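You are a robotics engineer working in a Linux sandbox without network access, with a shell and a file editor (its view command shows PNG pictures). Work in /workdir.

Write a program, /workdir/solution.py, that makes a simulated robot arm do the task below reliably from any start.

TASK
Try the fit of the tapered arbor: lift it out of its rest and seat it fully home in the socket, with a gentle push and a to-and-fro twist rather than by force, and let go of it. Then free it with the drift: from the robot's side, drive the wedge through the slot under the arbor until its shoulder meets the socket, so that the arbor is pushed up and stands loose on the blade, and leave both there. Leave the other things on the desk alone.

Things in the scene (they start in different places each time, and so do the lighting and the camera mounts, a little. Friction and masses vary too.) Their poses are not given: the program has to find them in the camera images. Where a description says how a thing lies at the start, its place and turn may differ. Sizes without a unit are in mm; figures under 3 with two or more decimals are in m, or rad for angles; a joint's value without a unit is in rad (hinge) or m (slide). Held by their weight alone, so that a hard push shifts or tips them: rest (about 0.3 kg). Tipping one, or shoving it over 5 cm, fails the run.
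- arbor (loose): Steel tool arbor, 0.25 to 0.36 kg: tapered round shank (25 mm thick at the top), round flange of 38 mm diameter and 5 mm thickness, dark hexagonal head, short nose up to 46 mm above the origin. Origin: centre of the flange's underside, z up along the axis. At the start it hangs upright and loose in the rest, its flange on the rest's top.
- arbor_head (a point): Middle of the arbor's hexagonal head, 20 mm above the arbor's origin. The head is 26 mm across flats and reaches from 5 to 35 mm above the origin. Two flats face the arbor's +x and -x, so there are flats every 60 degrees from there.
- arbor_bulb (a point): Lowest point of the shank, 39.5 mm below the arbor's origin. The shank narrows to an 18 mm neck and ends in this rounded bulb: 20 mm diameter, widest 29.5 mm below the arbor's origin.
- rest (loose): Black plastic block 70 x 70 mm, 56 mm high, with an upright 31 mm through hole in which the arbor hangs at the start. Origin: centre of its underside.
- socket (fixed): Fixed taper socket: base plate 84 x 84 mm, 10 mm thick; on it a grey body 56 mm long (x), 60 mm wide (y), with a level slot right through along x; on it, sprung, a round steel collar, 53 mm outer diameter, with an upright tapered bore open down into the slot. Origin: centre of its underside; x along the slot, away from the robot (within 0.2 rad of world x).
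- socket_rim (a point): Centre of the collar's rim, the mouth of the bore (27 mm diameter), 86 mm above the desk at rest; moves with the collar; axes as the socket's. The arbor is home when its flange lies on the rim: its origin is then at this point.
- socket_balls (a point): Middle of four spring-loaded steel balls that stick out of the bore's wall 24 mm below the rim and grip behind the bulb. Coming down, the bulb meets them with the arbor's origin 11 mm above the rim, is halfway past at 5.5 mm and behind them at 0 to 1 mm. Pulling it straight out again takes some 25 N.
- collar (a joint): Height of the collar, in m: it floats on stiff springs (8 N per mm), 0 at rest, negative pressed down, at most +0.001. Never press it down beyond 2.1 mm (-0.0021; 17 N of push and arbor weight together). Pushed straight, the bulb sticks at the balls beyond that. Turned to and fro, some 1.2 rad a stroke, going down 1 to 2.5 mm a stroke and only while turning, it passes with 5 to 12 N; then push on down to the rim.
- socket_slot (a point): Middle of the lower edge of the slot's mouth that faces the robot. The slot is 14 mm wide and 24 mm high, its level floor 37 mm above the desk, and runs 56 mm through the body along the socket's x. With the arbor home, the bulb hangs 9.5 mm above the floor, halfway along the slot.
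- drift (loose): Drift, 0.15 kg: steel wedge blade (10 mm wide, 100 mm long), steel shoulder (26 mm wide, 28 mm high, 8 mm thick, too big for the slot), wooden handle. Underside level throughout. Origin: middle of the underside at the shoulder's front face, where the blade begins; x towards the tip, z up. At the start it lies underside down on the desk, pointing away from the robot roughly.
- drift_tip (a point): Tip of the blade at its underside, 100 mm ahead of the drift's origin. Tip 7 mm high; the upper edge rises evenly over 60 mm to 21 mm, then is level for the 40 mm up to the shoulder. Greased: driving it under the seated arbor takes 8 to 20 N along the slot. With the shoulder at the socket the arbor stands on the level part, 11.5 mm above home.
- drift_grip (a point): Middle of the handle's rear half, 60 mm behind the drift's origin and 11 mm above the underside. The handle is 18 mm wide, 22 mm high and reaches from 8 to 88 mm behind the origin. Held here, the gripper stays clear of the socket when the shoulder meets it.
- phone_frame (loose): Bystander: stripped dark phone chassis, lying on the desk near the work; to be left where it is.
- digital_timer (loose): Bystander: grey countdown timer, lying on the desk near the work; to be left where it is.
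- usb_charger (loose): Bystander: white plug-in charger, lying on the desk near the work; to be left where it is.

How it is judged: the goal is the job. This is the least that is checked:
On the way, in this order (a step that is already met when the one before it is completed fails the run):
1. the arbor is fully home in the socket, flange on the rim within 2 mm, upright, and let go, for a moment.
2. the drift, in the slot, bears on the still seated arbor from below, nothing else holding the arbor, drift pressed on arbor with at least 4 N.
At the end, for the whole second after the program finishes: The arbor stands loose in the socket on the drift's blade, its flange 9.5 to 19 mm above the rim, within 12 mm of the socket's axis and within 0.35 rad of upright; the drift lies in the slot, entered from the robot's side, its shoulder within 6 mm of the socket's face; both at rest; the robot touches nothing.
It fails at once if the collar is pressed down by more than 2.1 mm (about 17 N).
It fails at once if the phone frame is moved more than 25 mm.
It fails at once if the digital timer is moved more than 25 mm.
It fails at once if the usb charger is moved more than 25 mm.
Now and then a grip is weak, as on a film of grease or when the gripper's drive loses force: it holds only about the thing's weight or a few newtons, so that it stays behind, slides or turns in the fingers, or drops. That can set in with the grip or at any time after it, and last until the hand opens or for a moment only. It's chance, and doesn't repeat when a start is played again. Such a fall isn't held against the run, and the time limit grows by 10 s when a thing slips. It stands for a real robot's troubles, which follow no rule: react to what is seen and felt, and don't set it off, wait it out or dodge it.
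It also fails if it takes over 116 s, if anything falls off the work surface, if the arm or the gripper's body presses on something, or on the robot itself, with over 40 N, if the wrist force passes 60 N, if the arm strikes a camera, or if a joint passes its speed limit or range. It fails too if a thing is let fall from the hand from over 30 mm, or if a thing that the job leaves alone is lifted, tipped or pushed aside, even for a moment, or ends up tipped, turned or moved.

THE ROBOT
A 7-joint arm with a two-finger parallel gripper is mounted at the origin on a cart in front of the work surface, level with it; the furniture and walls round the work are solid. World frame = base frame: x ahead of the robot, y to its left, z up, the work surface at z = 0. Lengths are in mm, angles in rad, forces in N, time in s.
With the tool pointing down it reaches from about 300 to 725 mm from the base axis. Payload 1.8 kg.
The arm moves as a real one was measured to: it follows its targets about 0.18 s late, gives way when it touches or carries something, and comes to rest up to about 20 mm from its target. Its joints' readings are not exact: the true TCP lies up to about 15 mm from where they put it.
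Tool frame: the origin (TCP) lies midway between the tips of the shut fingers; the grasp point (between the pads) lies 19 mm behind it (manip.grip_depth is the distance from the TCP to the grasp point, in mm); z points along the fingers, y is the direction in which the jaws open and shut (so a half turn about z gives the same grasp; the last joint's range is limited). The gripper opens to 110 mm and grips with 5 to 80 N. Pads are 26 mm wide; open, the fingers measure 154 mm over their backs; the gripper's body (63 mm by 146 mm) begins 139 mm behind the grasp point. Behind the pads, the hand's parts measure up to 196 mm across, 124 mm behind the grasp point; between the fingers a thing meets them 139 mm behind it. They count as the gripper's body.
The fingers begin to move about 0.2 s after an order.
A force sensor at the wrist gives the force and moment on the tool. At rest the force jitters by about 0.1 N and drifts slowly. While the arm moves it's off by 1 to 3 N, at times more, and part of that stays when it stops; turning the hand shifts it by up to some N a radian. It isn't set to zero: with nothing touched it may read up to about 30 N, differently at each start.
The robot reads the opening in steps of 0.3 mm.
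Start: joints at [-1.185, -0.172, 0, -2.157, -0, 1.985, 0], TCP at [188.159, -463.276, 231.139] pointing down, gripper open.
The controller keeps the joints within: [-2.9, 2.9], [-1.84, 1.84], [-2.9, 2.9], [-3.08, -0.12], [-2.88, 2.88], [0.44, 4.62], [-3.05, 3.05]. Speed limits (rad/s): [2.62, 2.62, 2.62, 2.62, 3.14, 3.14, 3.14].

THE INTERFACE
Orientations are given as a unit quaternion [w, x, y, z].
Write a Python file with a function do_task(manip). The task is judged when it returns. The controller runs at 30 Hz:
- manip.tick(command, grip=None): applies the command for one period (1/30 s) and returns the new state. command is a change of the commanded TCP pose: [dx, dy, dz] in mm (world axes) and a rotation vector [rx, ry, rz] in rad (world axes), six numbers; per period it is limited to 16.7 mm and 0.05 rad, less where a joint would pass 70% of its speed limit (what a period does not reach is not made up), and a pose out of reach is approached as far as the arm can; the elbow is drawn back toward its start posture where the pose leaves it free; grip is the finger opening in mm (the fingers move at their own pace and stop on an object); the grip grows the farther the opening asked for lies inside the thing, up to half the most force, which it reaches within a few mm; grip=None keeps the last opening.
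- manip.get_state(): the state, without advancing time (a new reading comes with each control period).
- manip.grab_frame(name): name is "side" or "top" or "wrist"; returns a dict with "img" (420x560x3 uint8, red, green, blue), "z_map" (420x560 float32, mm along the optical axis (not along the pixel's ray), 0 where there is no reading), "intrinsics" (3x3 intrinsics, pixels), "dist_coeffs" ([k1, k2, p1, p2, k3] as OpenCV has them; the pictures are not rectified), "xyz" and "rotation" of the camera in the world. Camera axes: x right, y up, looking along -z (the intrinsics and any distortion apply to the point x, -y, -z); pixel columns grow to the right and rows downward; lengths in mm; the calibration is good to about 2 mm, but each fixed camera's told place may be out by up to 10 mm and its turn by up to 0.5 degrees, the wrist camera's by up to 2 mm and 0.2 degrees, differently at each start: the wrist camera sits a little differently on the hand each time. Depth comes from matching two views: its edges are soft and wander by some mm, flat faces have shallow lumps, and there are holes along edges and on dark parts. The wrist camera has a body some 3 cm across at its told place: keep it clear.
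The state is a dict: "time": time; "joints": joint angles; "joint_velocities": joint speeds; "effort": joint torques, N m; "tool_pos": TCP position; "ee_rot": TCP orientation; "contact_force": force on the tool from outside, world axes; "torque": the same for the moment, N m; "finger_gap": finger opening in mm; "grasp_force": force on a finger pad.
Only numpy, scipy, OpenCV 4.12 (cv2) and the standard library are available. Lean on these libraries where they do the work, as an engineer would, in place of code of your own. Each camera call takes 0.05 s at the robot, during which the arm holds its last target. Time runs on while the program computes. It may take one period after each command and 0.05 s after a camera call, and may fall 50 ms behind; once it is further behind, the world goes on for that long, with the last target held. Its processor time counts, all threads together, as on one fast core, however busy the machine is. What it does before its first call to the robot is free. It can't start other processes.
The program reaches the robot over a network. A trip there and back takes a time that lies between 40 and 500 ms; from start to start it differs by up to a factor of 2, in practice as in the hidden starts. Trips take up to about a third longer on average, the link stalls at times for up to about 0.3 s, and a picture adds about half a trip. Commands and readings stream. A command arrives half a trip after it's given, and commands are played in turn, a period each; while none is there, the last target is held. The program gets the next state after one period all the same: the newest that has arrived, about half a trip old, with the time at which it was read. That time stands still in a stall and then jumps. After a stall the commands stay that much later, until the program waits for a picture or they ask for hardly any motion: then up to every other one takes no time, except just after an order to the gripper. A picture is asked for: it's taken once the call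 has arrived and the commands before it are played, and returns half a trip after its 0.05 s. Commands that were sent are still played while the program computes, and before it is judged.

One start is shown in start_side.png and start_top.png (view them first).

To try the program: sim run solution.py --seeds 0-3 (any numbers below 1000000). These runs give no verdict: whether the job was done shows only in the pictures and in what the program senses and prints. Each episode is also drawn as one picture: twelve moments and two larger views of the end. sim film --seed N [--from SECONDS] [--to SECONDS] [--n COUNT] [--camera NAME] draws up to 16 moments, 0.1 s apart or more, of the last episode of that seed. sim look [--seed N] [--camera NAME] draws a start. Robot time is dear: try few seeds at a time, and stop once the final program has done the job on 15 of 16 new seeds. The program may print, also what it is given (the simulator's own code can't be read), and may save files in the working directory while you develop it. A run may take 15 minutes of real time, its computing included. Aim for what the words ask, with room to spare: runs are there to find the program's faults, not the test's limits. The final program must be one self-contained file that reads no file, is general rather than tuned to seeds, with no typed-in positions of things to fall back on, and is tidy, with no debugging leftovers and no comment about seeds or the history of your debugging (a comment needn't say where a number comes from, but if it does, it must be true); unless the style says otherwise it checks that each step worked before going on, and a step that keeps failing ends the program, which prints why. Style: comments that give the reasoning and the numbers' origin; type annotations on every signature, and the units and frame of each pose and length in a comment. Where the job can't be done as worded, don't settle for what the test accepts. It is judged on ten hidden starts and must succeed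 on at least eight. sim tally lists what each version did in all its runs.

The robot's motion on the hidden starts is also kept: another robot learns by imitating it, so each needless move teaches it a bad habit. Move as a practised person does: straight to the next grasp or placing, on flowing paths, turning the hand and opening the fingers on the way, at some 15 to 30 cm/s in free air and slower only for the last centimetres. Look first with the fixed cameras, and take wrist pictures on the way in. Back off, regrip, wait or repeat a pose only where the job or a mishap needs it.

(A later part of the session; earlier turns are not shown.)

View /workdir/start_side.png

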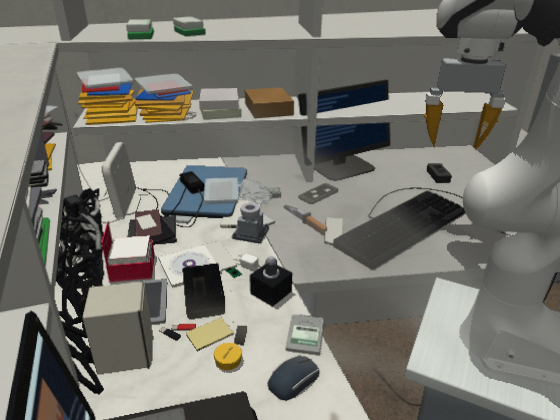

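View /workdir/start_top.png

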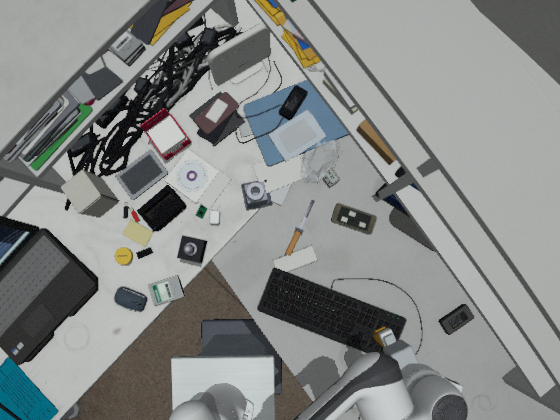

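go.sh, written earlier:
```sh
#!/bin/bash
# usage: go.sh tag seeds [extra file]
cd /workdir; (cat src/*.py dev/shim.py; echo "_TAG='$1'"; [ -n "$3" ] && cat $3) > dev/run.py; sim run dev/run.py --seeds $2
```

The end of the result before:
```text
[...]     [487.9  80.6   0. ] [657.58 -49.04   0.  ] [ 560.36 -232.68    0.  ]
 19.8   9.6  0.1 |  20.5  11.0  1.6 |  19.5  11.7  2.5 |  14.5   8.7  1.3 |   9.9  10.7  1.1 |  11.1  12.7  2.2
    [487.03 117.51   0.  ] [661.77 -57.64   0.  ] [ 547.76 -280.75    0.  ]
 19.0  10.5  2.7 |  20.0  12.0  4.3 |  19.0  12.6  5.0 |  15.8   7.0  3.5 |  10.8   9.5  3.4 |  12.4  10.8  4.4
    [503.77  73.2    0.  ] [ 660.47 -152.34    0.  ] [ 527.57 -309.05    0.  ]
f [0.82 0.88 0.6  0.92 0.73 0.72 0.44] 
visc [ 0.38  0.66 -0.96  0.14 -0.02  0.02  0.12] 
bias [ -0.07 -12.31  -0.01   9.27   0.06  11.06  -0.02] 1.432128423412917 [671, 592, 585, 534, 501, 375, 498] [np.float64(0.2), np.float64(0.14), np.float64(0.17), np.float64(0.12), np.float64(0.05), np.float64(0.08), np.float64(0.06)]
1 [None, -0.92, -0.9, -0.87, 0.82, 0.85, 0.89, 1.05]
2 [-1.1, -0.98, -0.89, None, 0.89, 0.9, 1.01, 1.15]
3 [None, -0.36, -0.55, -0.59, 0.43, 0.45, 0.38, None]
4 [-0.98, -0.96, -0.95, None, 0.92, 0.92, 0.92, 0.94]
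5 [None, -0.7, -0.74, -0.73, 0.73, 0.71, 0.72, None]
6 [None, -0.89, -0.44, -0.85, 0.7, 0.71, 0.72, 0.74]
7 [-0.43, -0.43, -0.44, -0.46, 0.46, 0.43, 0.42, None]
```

```bash
cd /workdir; sed -i 's/np.array(\[0.85, 0.8, 0.45, 1.05, 0.6, 0.75, 0.45\])/np.array([0.86, 0.88, 0.5, 0.92, 0.73, 0.72, 0.44])/' src/b_arm.py
python3 - <<'E'
s=open('/workdir/dev/shim.py').read()
s=s.replace("        name = 'data","""        fz = [l['F'][2] for l in p.log if l['push'][2] < 0]
        print('collar peak %.1f' % max(fz + [0]), 'delay %.2f..%.2f' % (min(l['delay'] for l in p.log), max(l['delay'] for l in p.log)))
        name = 'data""")
open('/workdir/dev/shim.py','w').write(s)
E
dev/go.sh d 5-10 | grep -v "^seed .* drawn"; sim tally
```

```text
seed 5: ran (30.8 s, 0.34 s of it while the program computed)
  peaks (forces smoothed over 0.04 s; joint_speed as a share of its limit): {'wrist_N': 14.97, 'joint_speed': 0.4}
  printed:
    grip 23.715 [-0.74 -0.41  0.95  0.    0.   -0.  ]
    held [-0.75  0.    8.05] [0.31 0.53 7.66] [667.18 -62.48  -0.48] -0.08936000000000001
    0 11.0 7.6 2.8 8.5 [-0.8  0.5  1.5]
    1 9.4 7.6 8.2 8.5 [0.3 0.8 8.5]
    2 8.2 7.6 8.0 8.5 [0.2 0.1 8. ]
    3 4.4 7.6 9.3 8.5 [1.  0.5 6.9]
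    4 0.3 7.6 10.0 8.5 [ 1.2 -0.4  6.7]
    nose [ 1.71 -0.03 -0.4 ]
    drift 15.81 [-0.41  0.91  0.38  0.   -0.   -0.  ]
    held [ 0.25  0.64 -0.15  1.34 -5.26 -6.5 ]
    support 0.7376993894577026
    mouth [-0.04  6.12  0.48  0.    0.    0.  ]
    entry 1.599068437734938 4.439081986988981
    driven 101.29839325268189 -0.7873134298026343 11.028322260651304 6.243683177284152 137 True
    Done: the arbor stands 10.5 mm above home, the shoulder 0.1 mm from the socket.
    collar peak 9.2 delay 0.37..0.47
    data/r_d_472519.pkl
seed 6: ran (33.38 s, 0.35 s of it while the program computed)
  peaks (forces smoothed over 0.04 s; joint_speed as a share of its limit): {'wrist_N': 17.55, 'joint_speed': 0.4}
  printed:
    grip 24.48 [-1.98 -1.44  2.19  0.    0.   -0.01]
    held [-1.56  0.    6.81] [-1.72  0.91  6.74] [ 642.52 -108.63   -0.08] -0.0576
    0 11.7 7.6 2.8 8.5 [-0.5 -0.7  1.4]
    1 9.6 7.6 7.9 8.5 [-0.3 -0.1  8.4]
    2 8.0 7.6 8.4 8.5 [ 0.3 -1.3  7.2]
    3 5.7 7.6 9.3 8.5 [0.5 0.7 7.9]
    4 0.7 7.6 9.5 8.5 [ 1.1 -0.2  4.9]
    5 -0.7 7.6 10.1 8.5 [-0.1 -0.2  5.6]
    nose [ 2.19 -0.5  -0.14]
    drift 15.045000000000002 [ 0.23  0.19  1.29  0.   -0.   -0.  ]
    held [-0.1   0.52 -0.14  1.45 -9.19 -6.97]
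    support 0.686448335647583
    mouth [1.16 5.55 0.08 0.   0.   0.  ]
    entry 1.1355387360223061 3.544852214084024
    driven 101.44487510442791 -1.2034006825198271 14.867680261255913 7.951500461845316 156 True
    Done: the arbor stands 11.9 mm above home, the shoulder 1.8 mm from the socket.
    collar peak 8.9 delay 0.38..0.55
    data/r_d_478531.pkl
seed 7: ran (37.11 s, 0.44 s of it while the program computed)
  peaks (forces smoothed over 0.04 s; joint_speed as a share of its limit): {'wrist_N': 16.83, 'joint_speed': 0.4}
  printed:
    grip 23.715 [-0.71 -1.29  1.81 -0.   -0.    0.  ]
    held [-1.23  0.    7.19] [-0.18 -0.39  6.82] [673.67 -88.96  -0.15] -0.1124
    0 11.4 7.6 2.8 8.5 [-0.7 -0.9  2.5]
    1 9.5 7.6 7.6 8.5 [-0.5  0.4  8. ]
    2 8.6 7.6 8.5 8.5 [-0.7 -0.   8.6]
    3 5.3 7.6 9.8 8.5 [-0.2  0.   7.2]
    4 0.6 7.6 10.1 8.5 [ 0.8 -0.7  7.8]
    nose [ 1.66 -0.03 -0.03]
    drift 15.81 [ 0.32  0.47  0.98  0.   -0.   -0.  ]
    The drift needs a new grip.
    drift 14.790000000000001 [0.67 0.16 0.34 0.   0.   0.  ]
    held [ 0.78 -0.7  -0.07  0.83 -7.38 -4.  ]
    support 0.7020146250724792
    mouth [1.26 6.61 0.15 0.   0.   0.  ]
    entry 1.195158496981499 4.2877135178695625
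    driven 101.3957468748475 -1.2444870262194079 12.976537078168464 8.282593521329524 139 True
    Done: the arbor stands 11.8 mm above home, the shoulder 1.1 mm from the socket.
    collar peak 9.3 delay 0.34..0.50
    data/r_d_494148.pkl
seed 8: ran (31.7 s, 0.19 s of it while the program computed)
  peaks (forces smoothed over 0.04 s; joint_speed as a share of its limit): {'wrist_N': 20.12, 'joint_speed': 0.41}
  printed:
    grip 24.48 [-1.   -0.92  1.52 -0.    0.   -0.  ]
    held [-1.14  0.    7.48] [ 0.13 -0.39  7.38] [615.5  -38.79  -0.5 ] 0.10695999999999999
    0 11.1 7.6 2.8 8.5 [-0.1  0.4  1.8]
    1 9.8 7.6 8.4 8.5 [0.4 0.2 7.6]
    2 8.5 7.6 8.3 8.5 [ 0.1 -0.4  8.5]
    3 5.5 7.6 9.6 8.5 [0.5 0.5 7.2]
    4 0.5 7.6 10.4 8.5 [ 1.7 -0.2  5.2]
    nose [ 2.3   0.49 -0.32]
    drift 15.81 [ 0.07  0.72  1.    0.   -0.   -0.  ]
    held [ 1.35 -0.33  0.05  1.31  1.33 -6.51]
    support 0.7418288588523865
    mouth [ 0.04  5.16  0.5   0.    0.   -0.  ]
    entry 1.2380178145536034 3.826540008960265
    driven 101.66089014776583 -0.36178214728418306 17.04658976741788 6.717814218286184 150 True
    Done: the arbor stands 10.8 mm above home, the shoulder 0.6 mm from the socket.
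    collar peak 9.4 delay 0.37..0.60
    data/r_d_471303.pkl
seed 9: ran (29.45 s, 0.29 s of it while the program computed)
  peaks (forces smoothed over 0.04 s; joint_speed as a share of its limit): {'wrist_N': 16.27, 'joint_speed': 0.4}
  printed:
    grip 23.715 [-0.36 -0.91  0.94  0.    0.    0.02]
    held [-0.62  0.    8.07] [0.76 0.82 7.51] [ 667.53 -198.82   -0.08] 0.10471999999999998
    0 11.5 7.6 2.8 8.5 [-0.6 -0.4  2.3]
    1 9.2 7.6 6.4 8.5 [-1.  -0.8  8.4]
    2 7.7 7.6 8.6 8.5 [-0.  -1.2  6.9]
    3 0.6 7.6 9.7 8.5 [0.4 0.  7.6]
    4 0.8 7.6 9.3 8.5 [-0.  -0.4  6.7]
    nose [ 1.36  0.31 -0.35]
    drift 15.81 [-0.7   0.44  0.58  0.   -0.    0.  ]
    held [ 0.25  0.8  -0.37  1.89 -5.73 -9.17]
    support 0.5117314457893372
    mouth [ 0.3   4.46  0.08  0.    0.   -0.  ]
    entry -0.2470145416222755 3.9067364504783413
    driven 100.98093188906523 0.3429712952657878 11.652306021859504 7.106222537379134 140 True
    Done: the arbor stands 11.1 mm above home, the shoulder 0.8 mm from the socket.
    collar peak 10.3 delay 0.32..0.46
    data/r_d_472653.pkl
seed 10: ran (32.32 s, 0.2 s of it while the program computed)
  peaks (forces smoothed over 0.04 s; joint_speed as a share of its limit): {'wrist_N': 19.78, 'joint_speed': 0.42}
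  printed:
    grip 23.715 [-0.95 -0.45  0.83  0.    0.   -0.01]
    held [-0.66  0.    8.17] [-0.31 -1.17  8.73] [660.01 -90.3   -0.82] -0.14336000000000002
    0 10.7 7.6 2.8 8.5 [-0.8 -0.5  0.3]
    1 8.8 7.6 8.6 8.5 [0.6 0.3 7. ]
    2 7.7 7.6 8.9 8.5 [ 0.7 -0.7  8.5]
    3 5.1 7.6 9.6 8.5 [ 0.5 -0.3  6.9]
    4 -0.3 7.6 10.7 8.5 [-0.6 -1.1  8.4]
    5 -0.3 7.6 10.6 8.5 [-0.7 -1.2  8.3]
    nose [ 2.41 -1.31 -0.62]
    drift 15.81 [-0.23  0.39  1.14 -0.    0.   -0.  ]
    held [ 0.74 -1.24  0.4  -0.57 -1.26  2.82]
    support 0.664007306098938
    mouth [0.17 6.54 0.82 0.   0.   0.  ]
    entry 1.1072472769496948 3.7837493115981786
    driven 102.13702126830037 -1.1076865669907123 16.242213965619207 5.399245501644902 161 True
    Done: the arbor stands 10.3 mm above home, the shoulder -0.8 mm from the socket.
    collar peak 9.4 delay 0.33..0.58
    data/r_d_485434.pkl
6 run
version 1, dev/cap0.py: 2 runs, on seeds 0-1; peak wrist force 0 N, highest fall 0 mm, largest shift of a thing to be left alone 0 mm
version 2, dev/cap1.py: 2 runs, on seeds 0,2; peak wrist force 2 N, highest fall 0 mm, largest shift of a thing to be left alone 0 mm
version 3, dev/run.py: 1 runs, on seeds 0; peak wrist force 10 N, highest fall 0 mm, largest shift of a thing to be left alone 0 mm
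version 4, dev/run.py: 1 runs, on seeds 0; peak wrist force 18 N, highest fall 0 mm, largest shift of a thing to be left alone 0 mm
version 5, dev/run.py: 4 runs, on seeds 1-4; peak wrist force 19 N, highest fall 0 mm, largest shift of a thing to be left alone 0 mm
version 6, dev/run.py: 6 runs, on seeds 5-10; peak wrist force 20 N, highest fall 0 mm, largest shift of a thing to be left alone 0 mm
The program as it stands hasn't run.
```

```bash
cd /workdir; python3 dev/frames.py data/r_d_494148.pkl; python3 dev/pl.py data/r_d_494148.pkl 18 28; sed -i "s/r_c_\*/r_d_47*/; s/for r in (20,26,32).*/pass/; s/i+56:5/i+56:6/" dev/t4.py; python3 dev/t4.py
```

View /workdir/pics/m.png

View /workdir/pics/p.png

```text
[('top', np.float64(0.4)), ('wrist', np.float64(3.9)), ('wrist', np.float64(7.8)), ('wrist', np.float64(15.9)), ('wrist', np.float64(18.8)), ('wrist', np.float64(21.7)), ('wrist', np.float64(23.1)), ('wrist', np.float64(24.8)), ('wrist', np.float64(29.0)), ('wrist', np.float64(34.5))]
support 0.7418288588523865
22.96 [-20.19  -4.18   2.9 ] [-21.46  -3.82   2.79] 0.007 [-1.53  1.7   1.08 -0.51  1.77 -2.08] [ 1. -1. -1.  1.] [0. 0. 0. 0.] 0.179
23.09 [-16.66  -1.64   3.23] [-21.24  -3.82   2.71] 0.007 [-1.36  1.66  1.07 -0.86  1.38 -2.17] [ 1.   -1.   -0.96  1.  ] [-0.01 -0.01  0.05  0.01] 0.179
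23.35 [-11.46  -0.03   3.45] [-20.92  -3.75   2.93] 0.007 [-1.2   1.63  1.05 -1.22  1.02 -2.26] [ 1. -1. -1.  1.] [ 0.69 -0.02  0.02  0.69] 0.179
23.56 [-6.26 -0.03  3.45] [-17.07  -1.45   4.23] 0.004 [-1.28  1.42  0.93 -1.64  1.02 -2.26] [ 1. -1. -1.  1.] [10.36 -0.04 -0.27 14.54] 0.179
23.76 [-1.33 -0.03  3.45] [-12.22   0.27   4.49] 0.000 [-1.48  1.27  0.79 -1.87  1.19 -2.25] [ 1. -1. -1.  1.] [16.25 -0.02 -6.71 29.04] 0.179
23.96 [ 2.74 -0.03  3.45] [-7.53  1.07  4.12] 0.000 [-1.56  1.14  0.68 -1.91  1.26 -2.25] [ 1. -1. -1.  1.] [ 19.3   -0.02 -17.17  41.45] 0.179
24.15 [ 6.61 -0.03  3.45] [-3.35  1.41  3.75] 0.001 [-1.56  0.93  0.6  -1.85  1.27 -2.4 ] [ 1. -1. -1.  1.] [ 23.93  -3.81 -27.57  51.47] 0.176
24.36 [11.81 -0.03  2.68] [0.9  1.19 3.66] 0.000 [-1.56  0.74  0.54 -1.71  1.22 -2.61] [ 1. -1. -1.  1.] [ 32.13 -12.51 -39.48  62.19] 0.167
24.56 [17.01 -0.03  1.64] [3.74 1.04 3.48] 0.001 [-1.56  0.59  0.52 -1.58  1.09 -2.8 ] [ 1. -1. -1.  1.] [ 40.86 -21.71 -49.33  70.7 ] 0.158
24.77 [24.17 -0.03  0.2 ] [9.44 0.74 3.58] 0.000 [-1.56  0.57  0.51 -1.56  1.09 -2.84] [ 1. -1. -1.  1.] [ 49.02 -29.66 -60.51  81.33] 0.15
support 0.7376993894577026
22.66 [-20.3   -6.21   1.78] [-21.36  -5.56   1.9 ] 0.004 [-1.58  1.58  0.82  0.56  2.84 -2.53] [ 1. -1. -1.  1.] [0. 0. 0. 0.] 0.217
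22.84 [-16.77  -2.49   2.7 ] [-20.99  -4.77   1.31] 0.005 [-1.47  1.16  0.87 -0.24  2.32 -2.63] [ 1. -1. -1.  1.] [-0.03  0.01 -0.16  0.01] 0.217
23.02 [-11.57  -0.13   3.28] [-20.14  -4.17   1.86] 0.005 [-1.4   0.97  0.89 -0.75  1.9  -2.81] [ 1. -1. -1.  1.] [ 1.49 -0.19 -3.19  3.66] 0.217
23.25 [-6.37 -0.13  3.28] [-15.48  -0.53   4.03] 0.002 [-1.4   0.97  0.74 -0.75  1.85 -2.88] [ 1. -1. -1.  1.] [ 15.74  -5.43 -13.05  26.49] 0.212
23.42 [-1.17 -0.13  3.28] [-12.6    0.12   3.67] -0.001 [-1.4   0.94  0.59 -0.74  1.85 -2.88] [ 1. -1. -1.  1.] [ 22.86 -12.48 -19.62  34.73] 0.205
23.66 [ 3.77 -0.13  3.28] [-7.18  0.98  4.12] -0.001 [-1.4   0.82  0.44 -0.59  2.01 -3.01] [ 1. -1. -1.  1.] [ 35.51 -25.42 -30.25  43.61] 0.192
23.82 [ 8.97 -0.13  3.05] [-1.17  1.51  4.3 ] -0.001 [-1.4   0.51  0.26 -0.55  2.79 -3.32] [ 1. -1. -1.  1.] [ 43.83 -34.86 -37.82  48.98] 0.182
24.05 [14.17 -0.13  2.01] [3.89 1.23 3.93] -0.001 [-1.4   0.19  0.16 -0.54  3.73 -3.64] [ 1. -1. -1.  1.] [ 54.17 -47.63 -46.6   54.51] 0.17
24.25 [20.7  -0.13  0.7 ] [7.68 0.96 3.66] -0.001 [-1.4   0.11  0.15 -0.55  4.03 -3.73] [ 1. -1. -1.  1.] [ 62.98 -58.47 -54.17  59.38] 0.159
24.44 [29.7  -0.13 -0.72] [13.99  0.48  2.58] -0.002 [-1.4   0.11  0.15 -0.55  4.03 -3.73] [ 1. -1. -1.  1.] [ 71.16 -68.46 -61.23  64.06] 0.149
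support 0.5117314457893372
21.19 [-21.61  -4.27   3.19] [-21.71  -4.2    2.92] 0.000 [-1.11  1.44  0.64 -0.49  4.12 -4.27] [ 1.   -0.33 -0.32 -0.59] [0. 0. 0. 0.] 0.063
21.38 [-18.08  -1.66   3.21] [-21.48  -4.3    3.04] 0.001 [-1.13  1.13  0.69 -1.93  3.97 -2.13] [1.   0.52 1.   1.  ] [ 0.01 -0.01 -0.06 -0.11] 0.063
21.56 [-12.87   0.     3.22] [-21.14  -4.25   3.23] 0.001 [-1.14  0.9   0.71 -3.32  3.88 -0.11] [1.   0.82 0.16 1.  ] [ 0.87 -0.01 -0.03 -0.11] 0.063
21.78 [-7.67  0.    3.22] [-16.88  -1.8    3.83] 0.002 [-1.14  0.9   0.71 -3.91  3.88  0.21] [ 1.    0.23 -1.    1.  ] [11.61 -0.03 -0.07  8.85] 0.063
21.98 [-3.47  0.    3.22] [-13.09  -0.06   3.62] 0.001 [-1.14  0.9   0.71 -3.91  3.88  0.21] [ 1.   -0.57 -1.    1.  ] [18.25 -0.01 -0.43 15.98] 0.063
22.19 [1.73 0.   3.22] [-7.86  0.34  3.53] 0.003 [-1.14  0.9   0.65 -3.56  3.86 -0.23] [ 1. -1. -1.  1.] [ 24.05   0.01 -10.18  28.62] 0.063
22.38 [6.93 0.   3.22] [-3.48  0.12  3.6 ] 0.003 [-1.14  0.9   0.58 -2.79  3.95 -0.97] [ 1. -1. -1.  1.] [ 27.81  -0.02 -14.62  36.03] 0.063
22.56 [12.13  0.    2.37] [ 0.8  -0.27  3.64] 0.003 [-1.14  0.92  0.5  -1.93  4.13 -1.69] [ 1. -1. -1.  1.] [ 31.3   -0.02 -18.82  43.91] 0.063
22.77 [17.73  0.    1.25] [ 6.62 -0.27  3.52] 0.002 [-1.14  0.95  0.45 -1.41  4.25 -2.08] [ 1. -1. -1.  1.] [ 36.52   0.01 -23.14  53.89] 0.063
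22.97 [26.39  0.   -0.49] [11.46 -0.11  2.87] 0.001 [-1.14  0.95  0.45 -1.41  4.25 -2.08] [ 1. -1. -1.  1.] [ 41.42  -0.01 -26.33  62.19] 0.063
support 0.686448335647583
24.39 [-21.92  -5.44   1.69] [-22.88  -4.57   1.17] 0.007 [-1.43  1.49  0.43 -1.68  3.5  -3.28] [ 1. -1. -1.  1.] [0. 0. 0. 0.] 0.253
24.63 [-18.38  -2.12   2.84] [-22.5   -4.43   0.82] 0.007 [-1.34  1.25  0.55 -1.83  3.04 -3.18] [ 1. -1.  1.  1.] [ 0.    0.02 -0.01  0.01] 0.253
24.81 [-13.18  -0.01   3.57] [-22.4   -4.44   0.91] 0.007 [-1.27  1.02  0.67 -1.98  2.61 -3.1 ] [ 1. -1. -1.  1.] [ 0.15 -0.04 -0.68  0.54] 0.253
25.02 [-7.98 -0.01  3.57] [-20.24  -2.15   1.96] 0.006 [-1.26  1.    0.69 -1.98  2.46 -3.1 ] [ 1. -1. -1.  1.] [15.91 -9.01 -0.81  8.21] 0.244
25.21 [-3.05 -0.01  3.57] [-16.35   0.43   3.74] 0.003 [-1.26  0.99  0.67 -1.98  2.46 -3.1 ] [ 1. -1. -1.  1.] [ 38.65 -25.05   1.84  16.79] 0.228
25.43 [-0.58 -0.01  3.57] [-11.5    0.84   3.61] 0.000 [-1.26  0.86  0.64 -1.92  2.38 -3.13] [ 1. -1. -1.  1.] [ 44.94 -31.27 -10.87  29.19] 0.222
25.63 [ 1.42 -0.01  3.57] [-6.52  1.18  4.04] 0.000 [-1.26  0.69  0.55 -1.69  2.23 -3.24] [ 1. -1. -1.  1.] [ 56.85 -43.44 -24.12  40.94] 0.209
25.82 [ 3.55 -0.01  3.57] [-1.62  1.26  3.76] 0.001 [-1.26  0.48  0.47 -1.52  2.32 -3.39] [ 1. -1. -1.  1.] [ 67.88 -55.4  -33.17  48.13] 0.197
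26.01 [ 8.35 -0.01  3.5 ] [0.67 1.09 3.62] 0.001 [-1.26  0.27  0.47 -1.41  2.39 -3.55] [ 1. -1. -1.  1.] [ 78.22 -66.75 -39.34  52.72] 0.186
26.23 [13.55 -0.01  2.46] [3.17 0.85 3.9 ] 0.001 [-1.26  0.1   0.46 -1.3   2.58 -3.71] [ 1. -1. -1.  1.] [ 90.25 -79.82 -46.15  57.99] 0.173
```

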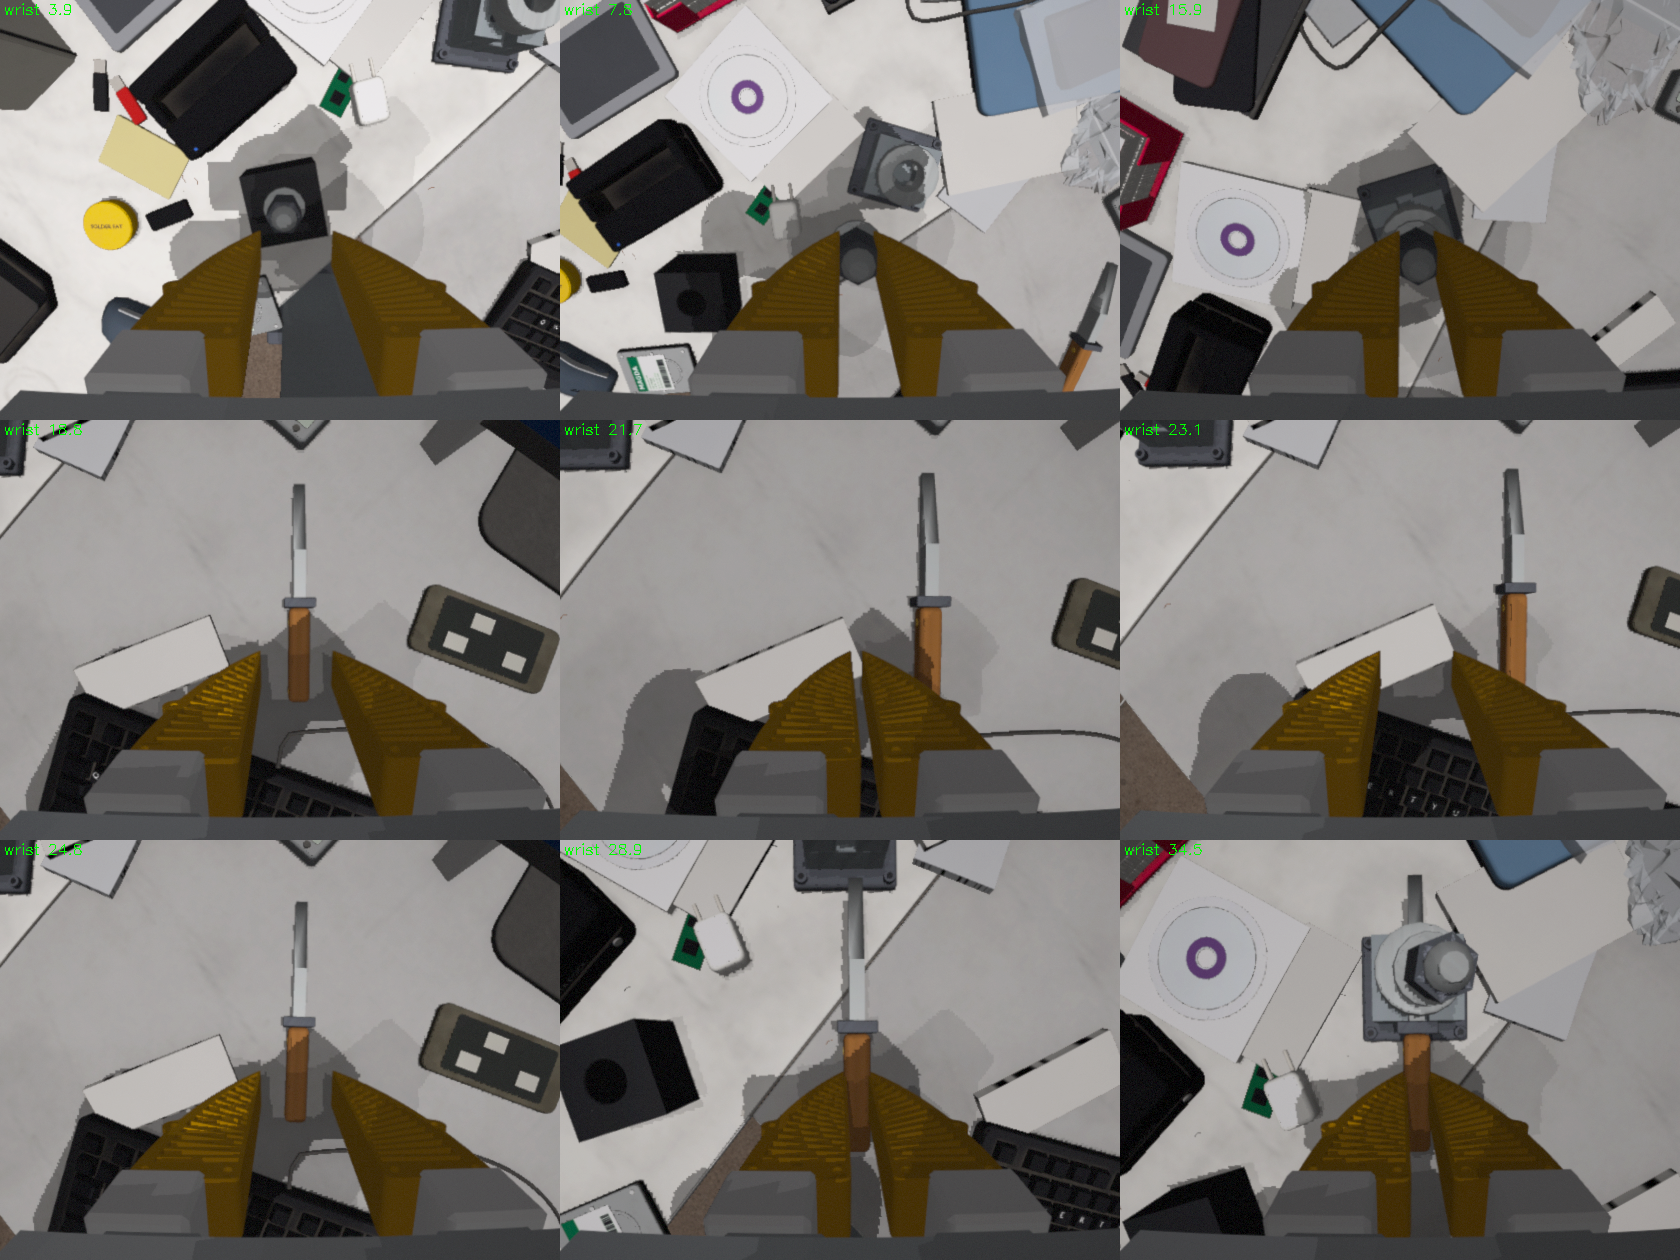

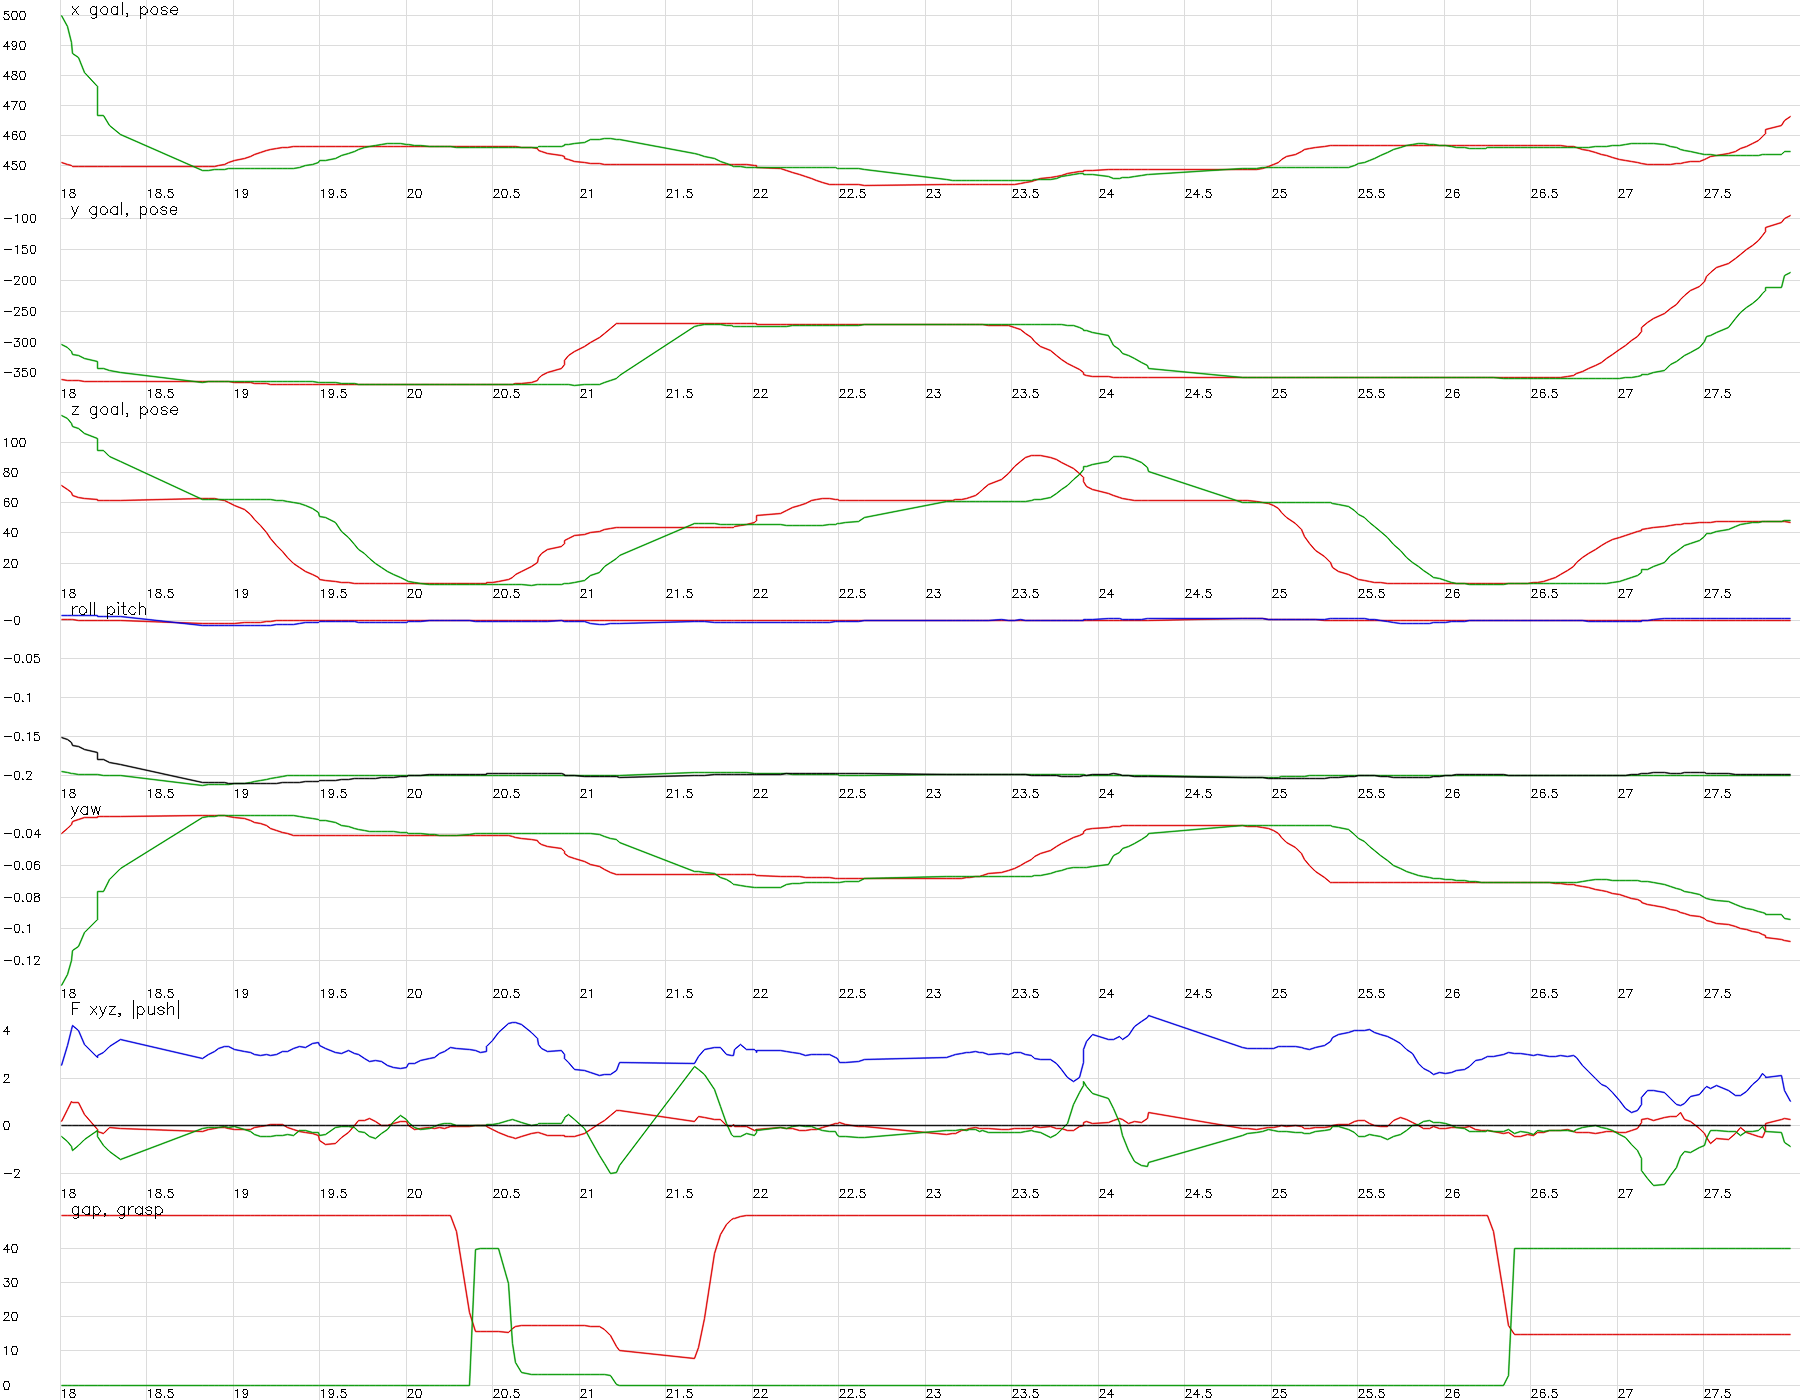

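```bash
cd /workdir; python3 - <<'E'
s=open('src/b_arm.py').read()
s=s.replace('''    def step(self''','''    def forget_trim(self, direction: Array) -> None:
        """Drop the trim along a world unit vector, where a different kind of move has left it."""
        self._trim[:3] -= direction * (direction @ self._trim[:3])

    def step(self''')
open('src/b_arm.py','w').write(s)
s=open('src/d_task.py').read()
s=s.replace('TIPS_ABOVE = 9.0  # mm from the arbor\'s origin up to the fingertips: 4 mm','TIPS_ABOVE = 10.0  # mm from the arbor\'s origin up to the fingertips: 5 mm')
s=s.replace('''def close_on(arm: Arm, width: float) -> bool:
    """Close the fingers and say whether they stopped on something about width (mm) wide."""
    arm.hold(lambda: arm.gap < width + 6 and (arm.state["grasp_force"] > 15 or not holding(arm, width)),
             arm.delay + 0.9, width - SQUEEZE)
    return holding(arm, width)
''','''def gripping(arm: Arm, width: float) -> bool:
    """Whether the fingers also press on it (width in mm) with a good part of their 40 N."""
    return holding(arm, width) and arm.state["grasp_force"] > 15


def close_on(arm: Arm, width: float) -> bool:
    """Close the fingers and say whether they got a firm grip on something about width (mm) wide."""
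    arm.hold(lambda: gripping(arm, width) or arm.gap < width - 6, arm.delay + 0.9, width - SQUEEZE)
    return gripping(arm, width)
''')
s=s.replace("done = home or not holding(arm, HEAD_WIDTH)","done = home or not gripping(arm, HEAD_WIDTH)")
s=s.replace('''                 trim=NO_AXES if inside else np.r_[depth < -4, np.ones(5)])''','''                 trim=NO_AXES if inside or tick * DT < lining_up + arm.delay else np.r_[depth < -4, np.ones(5)])''')
s=s.replace('''    depths: deque[float] = deque(maxlen=10)
''','''    depths: deque[float] = deque(maxlen=10)
    arm.forget_trim(slot.R[:, 1])
''')
open('src/d_task.py','w').write(s)
E
cat > dev/h_drop.py <<'E'
# dev only: imitate a weak grip by asking for an opening just inside the part
import json as _js
_CASES = _js.load(open('dev/cases.json'))
_W = dict(n=None, done=False, last=None, case=None)
def _HOOK(s, grip):
    if _W['case'] is None:
        import os
        k = 0
        while True:
            try: os.close(os.open('data/lock_%s_%d' % (_TAG, k), os.O_CREAT | os.O_EXCL)); break
            except FileExistsError: k += 1
        _W['case'] = _CASES[k % len(_CASES)]; print('CASE', _W['case'])
    width, after, lasts, opening = _W['case']
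    if grip is not None: _W['last'] = grip
    if _W['done']: return grip
    if _W['n'] is None:
        if _W['last'] == width - SQUEEZE and s.log[-1]['grasp_force'] > 15: _W['n'] = 0
        return grip
    _W['n'] += 1
    if _W['last'] > width + 5 or _W['n'] / 30 > after + lasts: _W['done'] = True; return _W['last']
    return opening if _W['n'] / 30 > after else grip
_do0 = _do
def _do(p):
    try: _do0(p)
    finally:
        if 'PEEK' in _TAG: _ARM[0].hold(lambda: False, 1.0); _ARM[0].look(); _ARM[0].picture('top')
E
echo '[[26,0.5,99,25.9],[26,0.9,99,25.9],[26,1.3,99,25.9],[26,0.0,99,25.3]]' > dev/cases.json; dev/go.sh PEEKe 11-14 dev/h_drop.py | grep -v "^seed .* drawn"; sim tally | tail -2
```

```text
seed 11: ran (13.34 s, 0.26 s of it while the program computed)
  peaks (forces smoothed over 0.04 s; joint_speed as a share of its limit): {'wrist_N': 4.61, 'joint_speed': 0.19}
  printed:
    CASE [26, 0.9, 99, 25.9]
    grip 24.48 [-0.66 -1.31  1.37  0.    0.    0.01]
    held [-1.02  0.    8.63] None [ 636.2  -126.08   -0.48] -0.18936
    The arbor is not in the hand; looking for it.
    Stopped: the arbor has fallen.
    collar peak 0.0 delay 0.37..0.47
    data/r_PEEKe_471256.pkl
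seed 12: ran (13.16 s, 0.23 s of it while the program computed)
  peaks (forces smoothed over 0.04 s; joint_speed as a share of its limit): {'wrist_N': 4.08, 'joint_speed': 0.23}
  printed:
    CASE [26, 0.5, 99, 25.9]
    grip 23.715 [-1.15 -1.36  1.71  0.    0.    0.  ]
    held [-1.51  0.    8.29] None [668.01 -65.02  -0.21] -0.13176000000000002
    The arbor is not in the hand; looking for it.
    Stopped: the arbor has fallen.
    collar peak 0.0 delay 0.35..0.52
    data/r_PEEKe_475002.pkl
seed 13: ran (13.41 s, 0.21 s of it while the program computed)
  peaks (forces smoothed over 0.04 s; joint_speed as a share of its limit): {'wrist_N': 4.78, 'joint_speed': 0.44}
  printed:
    CASE [26, 1.3, 99, 25.9]
    grip 23.715 [-1.02 -0.54  0.84  0.    0.   -0.  ]
    held [-0.66  0.    9.16] None [681.88 -71.99  -0.34] -0.104
    The arbor is not in the hand; looking for it.
    Stopped: the arbor has fallen.
    collar peak 0.0 delay 0.36..0.53
    data/r_PEEKe_496220.pkl
seed 14: ran (32.1 s, 0.43 s of it while the program computed)
  peaks (forces smoothed over 0.04 s; joint_speed as a share of its limit): {'wrist_N': 16.84, 'joint_speed': 0.4}
  printed:
    CASE [26, 0.0, 99, 25.3]
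    grip 23.715 [-0.66 -0.88  1.22  0.    0.    0.01]
    held [-0.84  0.    8.78] [0.18 0.46 7.99] [653.69 -98.93   0.36] 0.1416
    0 27.5 21.4 0.0 8.5 [ 0.1 -0.1  0.1]
    nose [ 1.45  0.29 20.41]
    The arbor is not home; taking a new grip.
    grip 24.48 [ 0.27  3.   -2.92  0.01 -0.   -0.  ]
    0 7.2 4.0 6.5 8.5 [ 0.3 -0.5  1.1]
    1 0.2 4.0 12.3 8.5 [ 0.6 -0.8  4.3]
    2 0.7 4.0 12.5 8.5 [-0.2  0.3  6.8]
    nose [ 0.81 -1.66  0.96]
    drift 15.81 [ 0.15  0.61 -0.28 -0.    0.   -0.  ]
    held [ 0.87  0.43 -0.89  1.71 -1.36 -8.39]
    support 0.4902123212814331
    mouth [ 1.74  5.25 -0.36  0.    0.   -0.  ]
    entry -0.3697541593536454 5.095495483217604
    driven 99.64294474278422 -0.561828101213447 12.775342061481508 6.102562654667884 140 True
    Done: the arbor stands 12.4 mm above home, the shoulder 1.8 mm from the socket.
    collar peak 7.1 delay 0.29..0.52
    data/r_PEEKe_471678.pkl
4 run
version 7, dev/run.py: 4 runs, on seeds 11-14; peak wrist force 17 N, highest fall 73 mm, largest shift of a thing to be left alone 1 mm
The program as it stands hasn't run.
```

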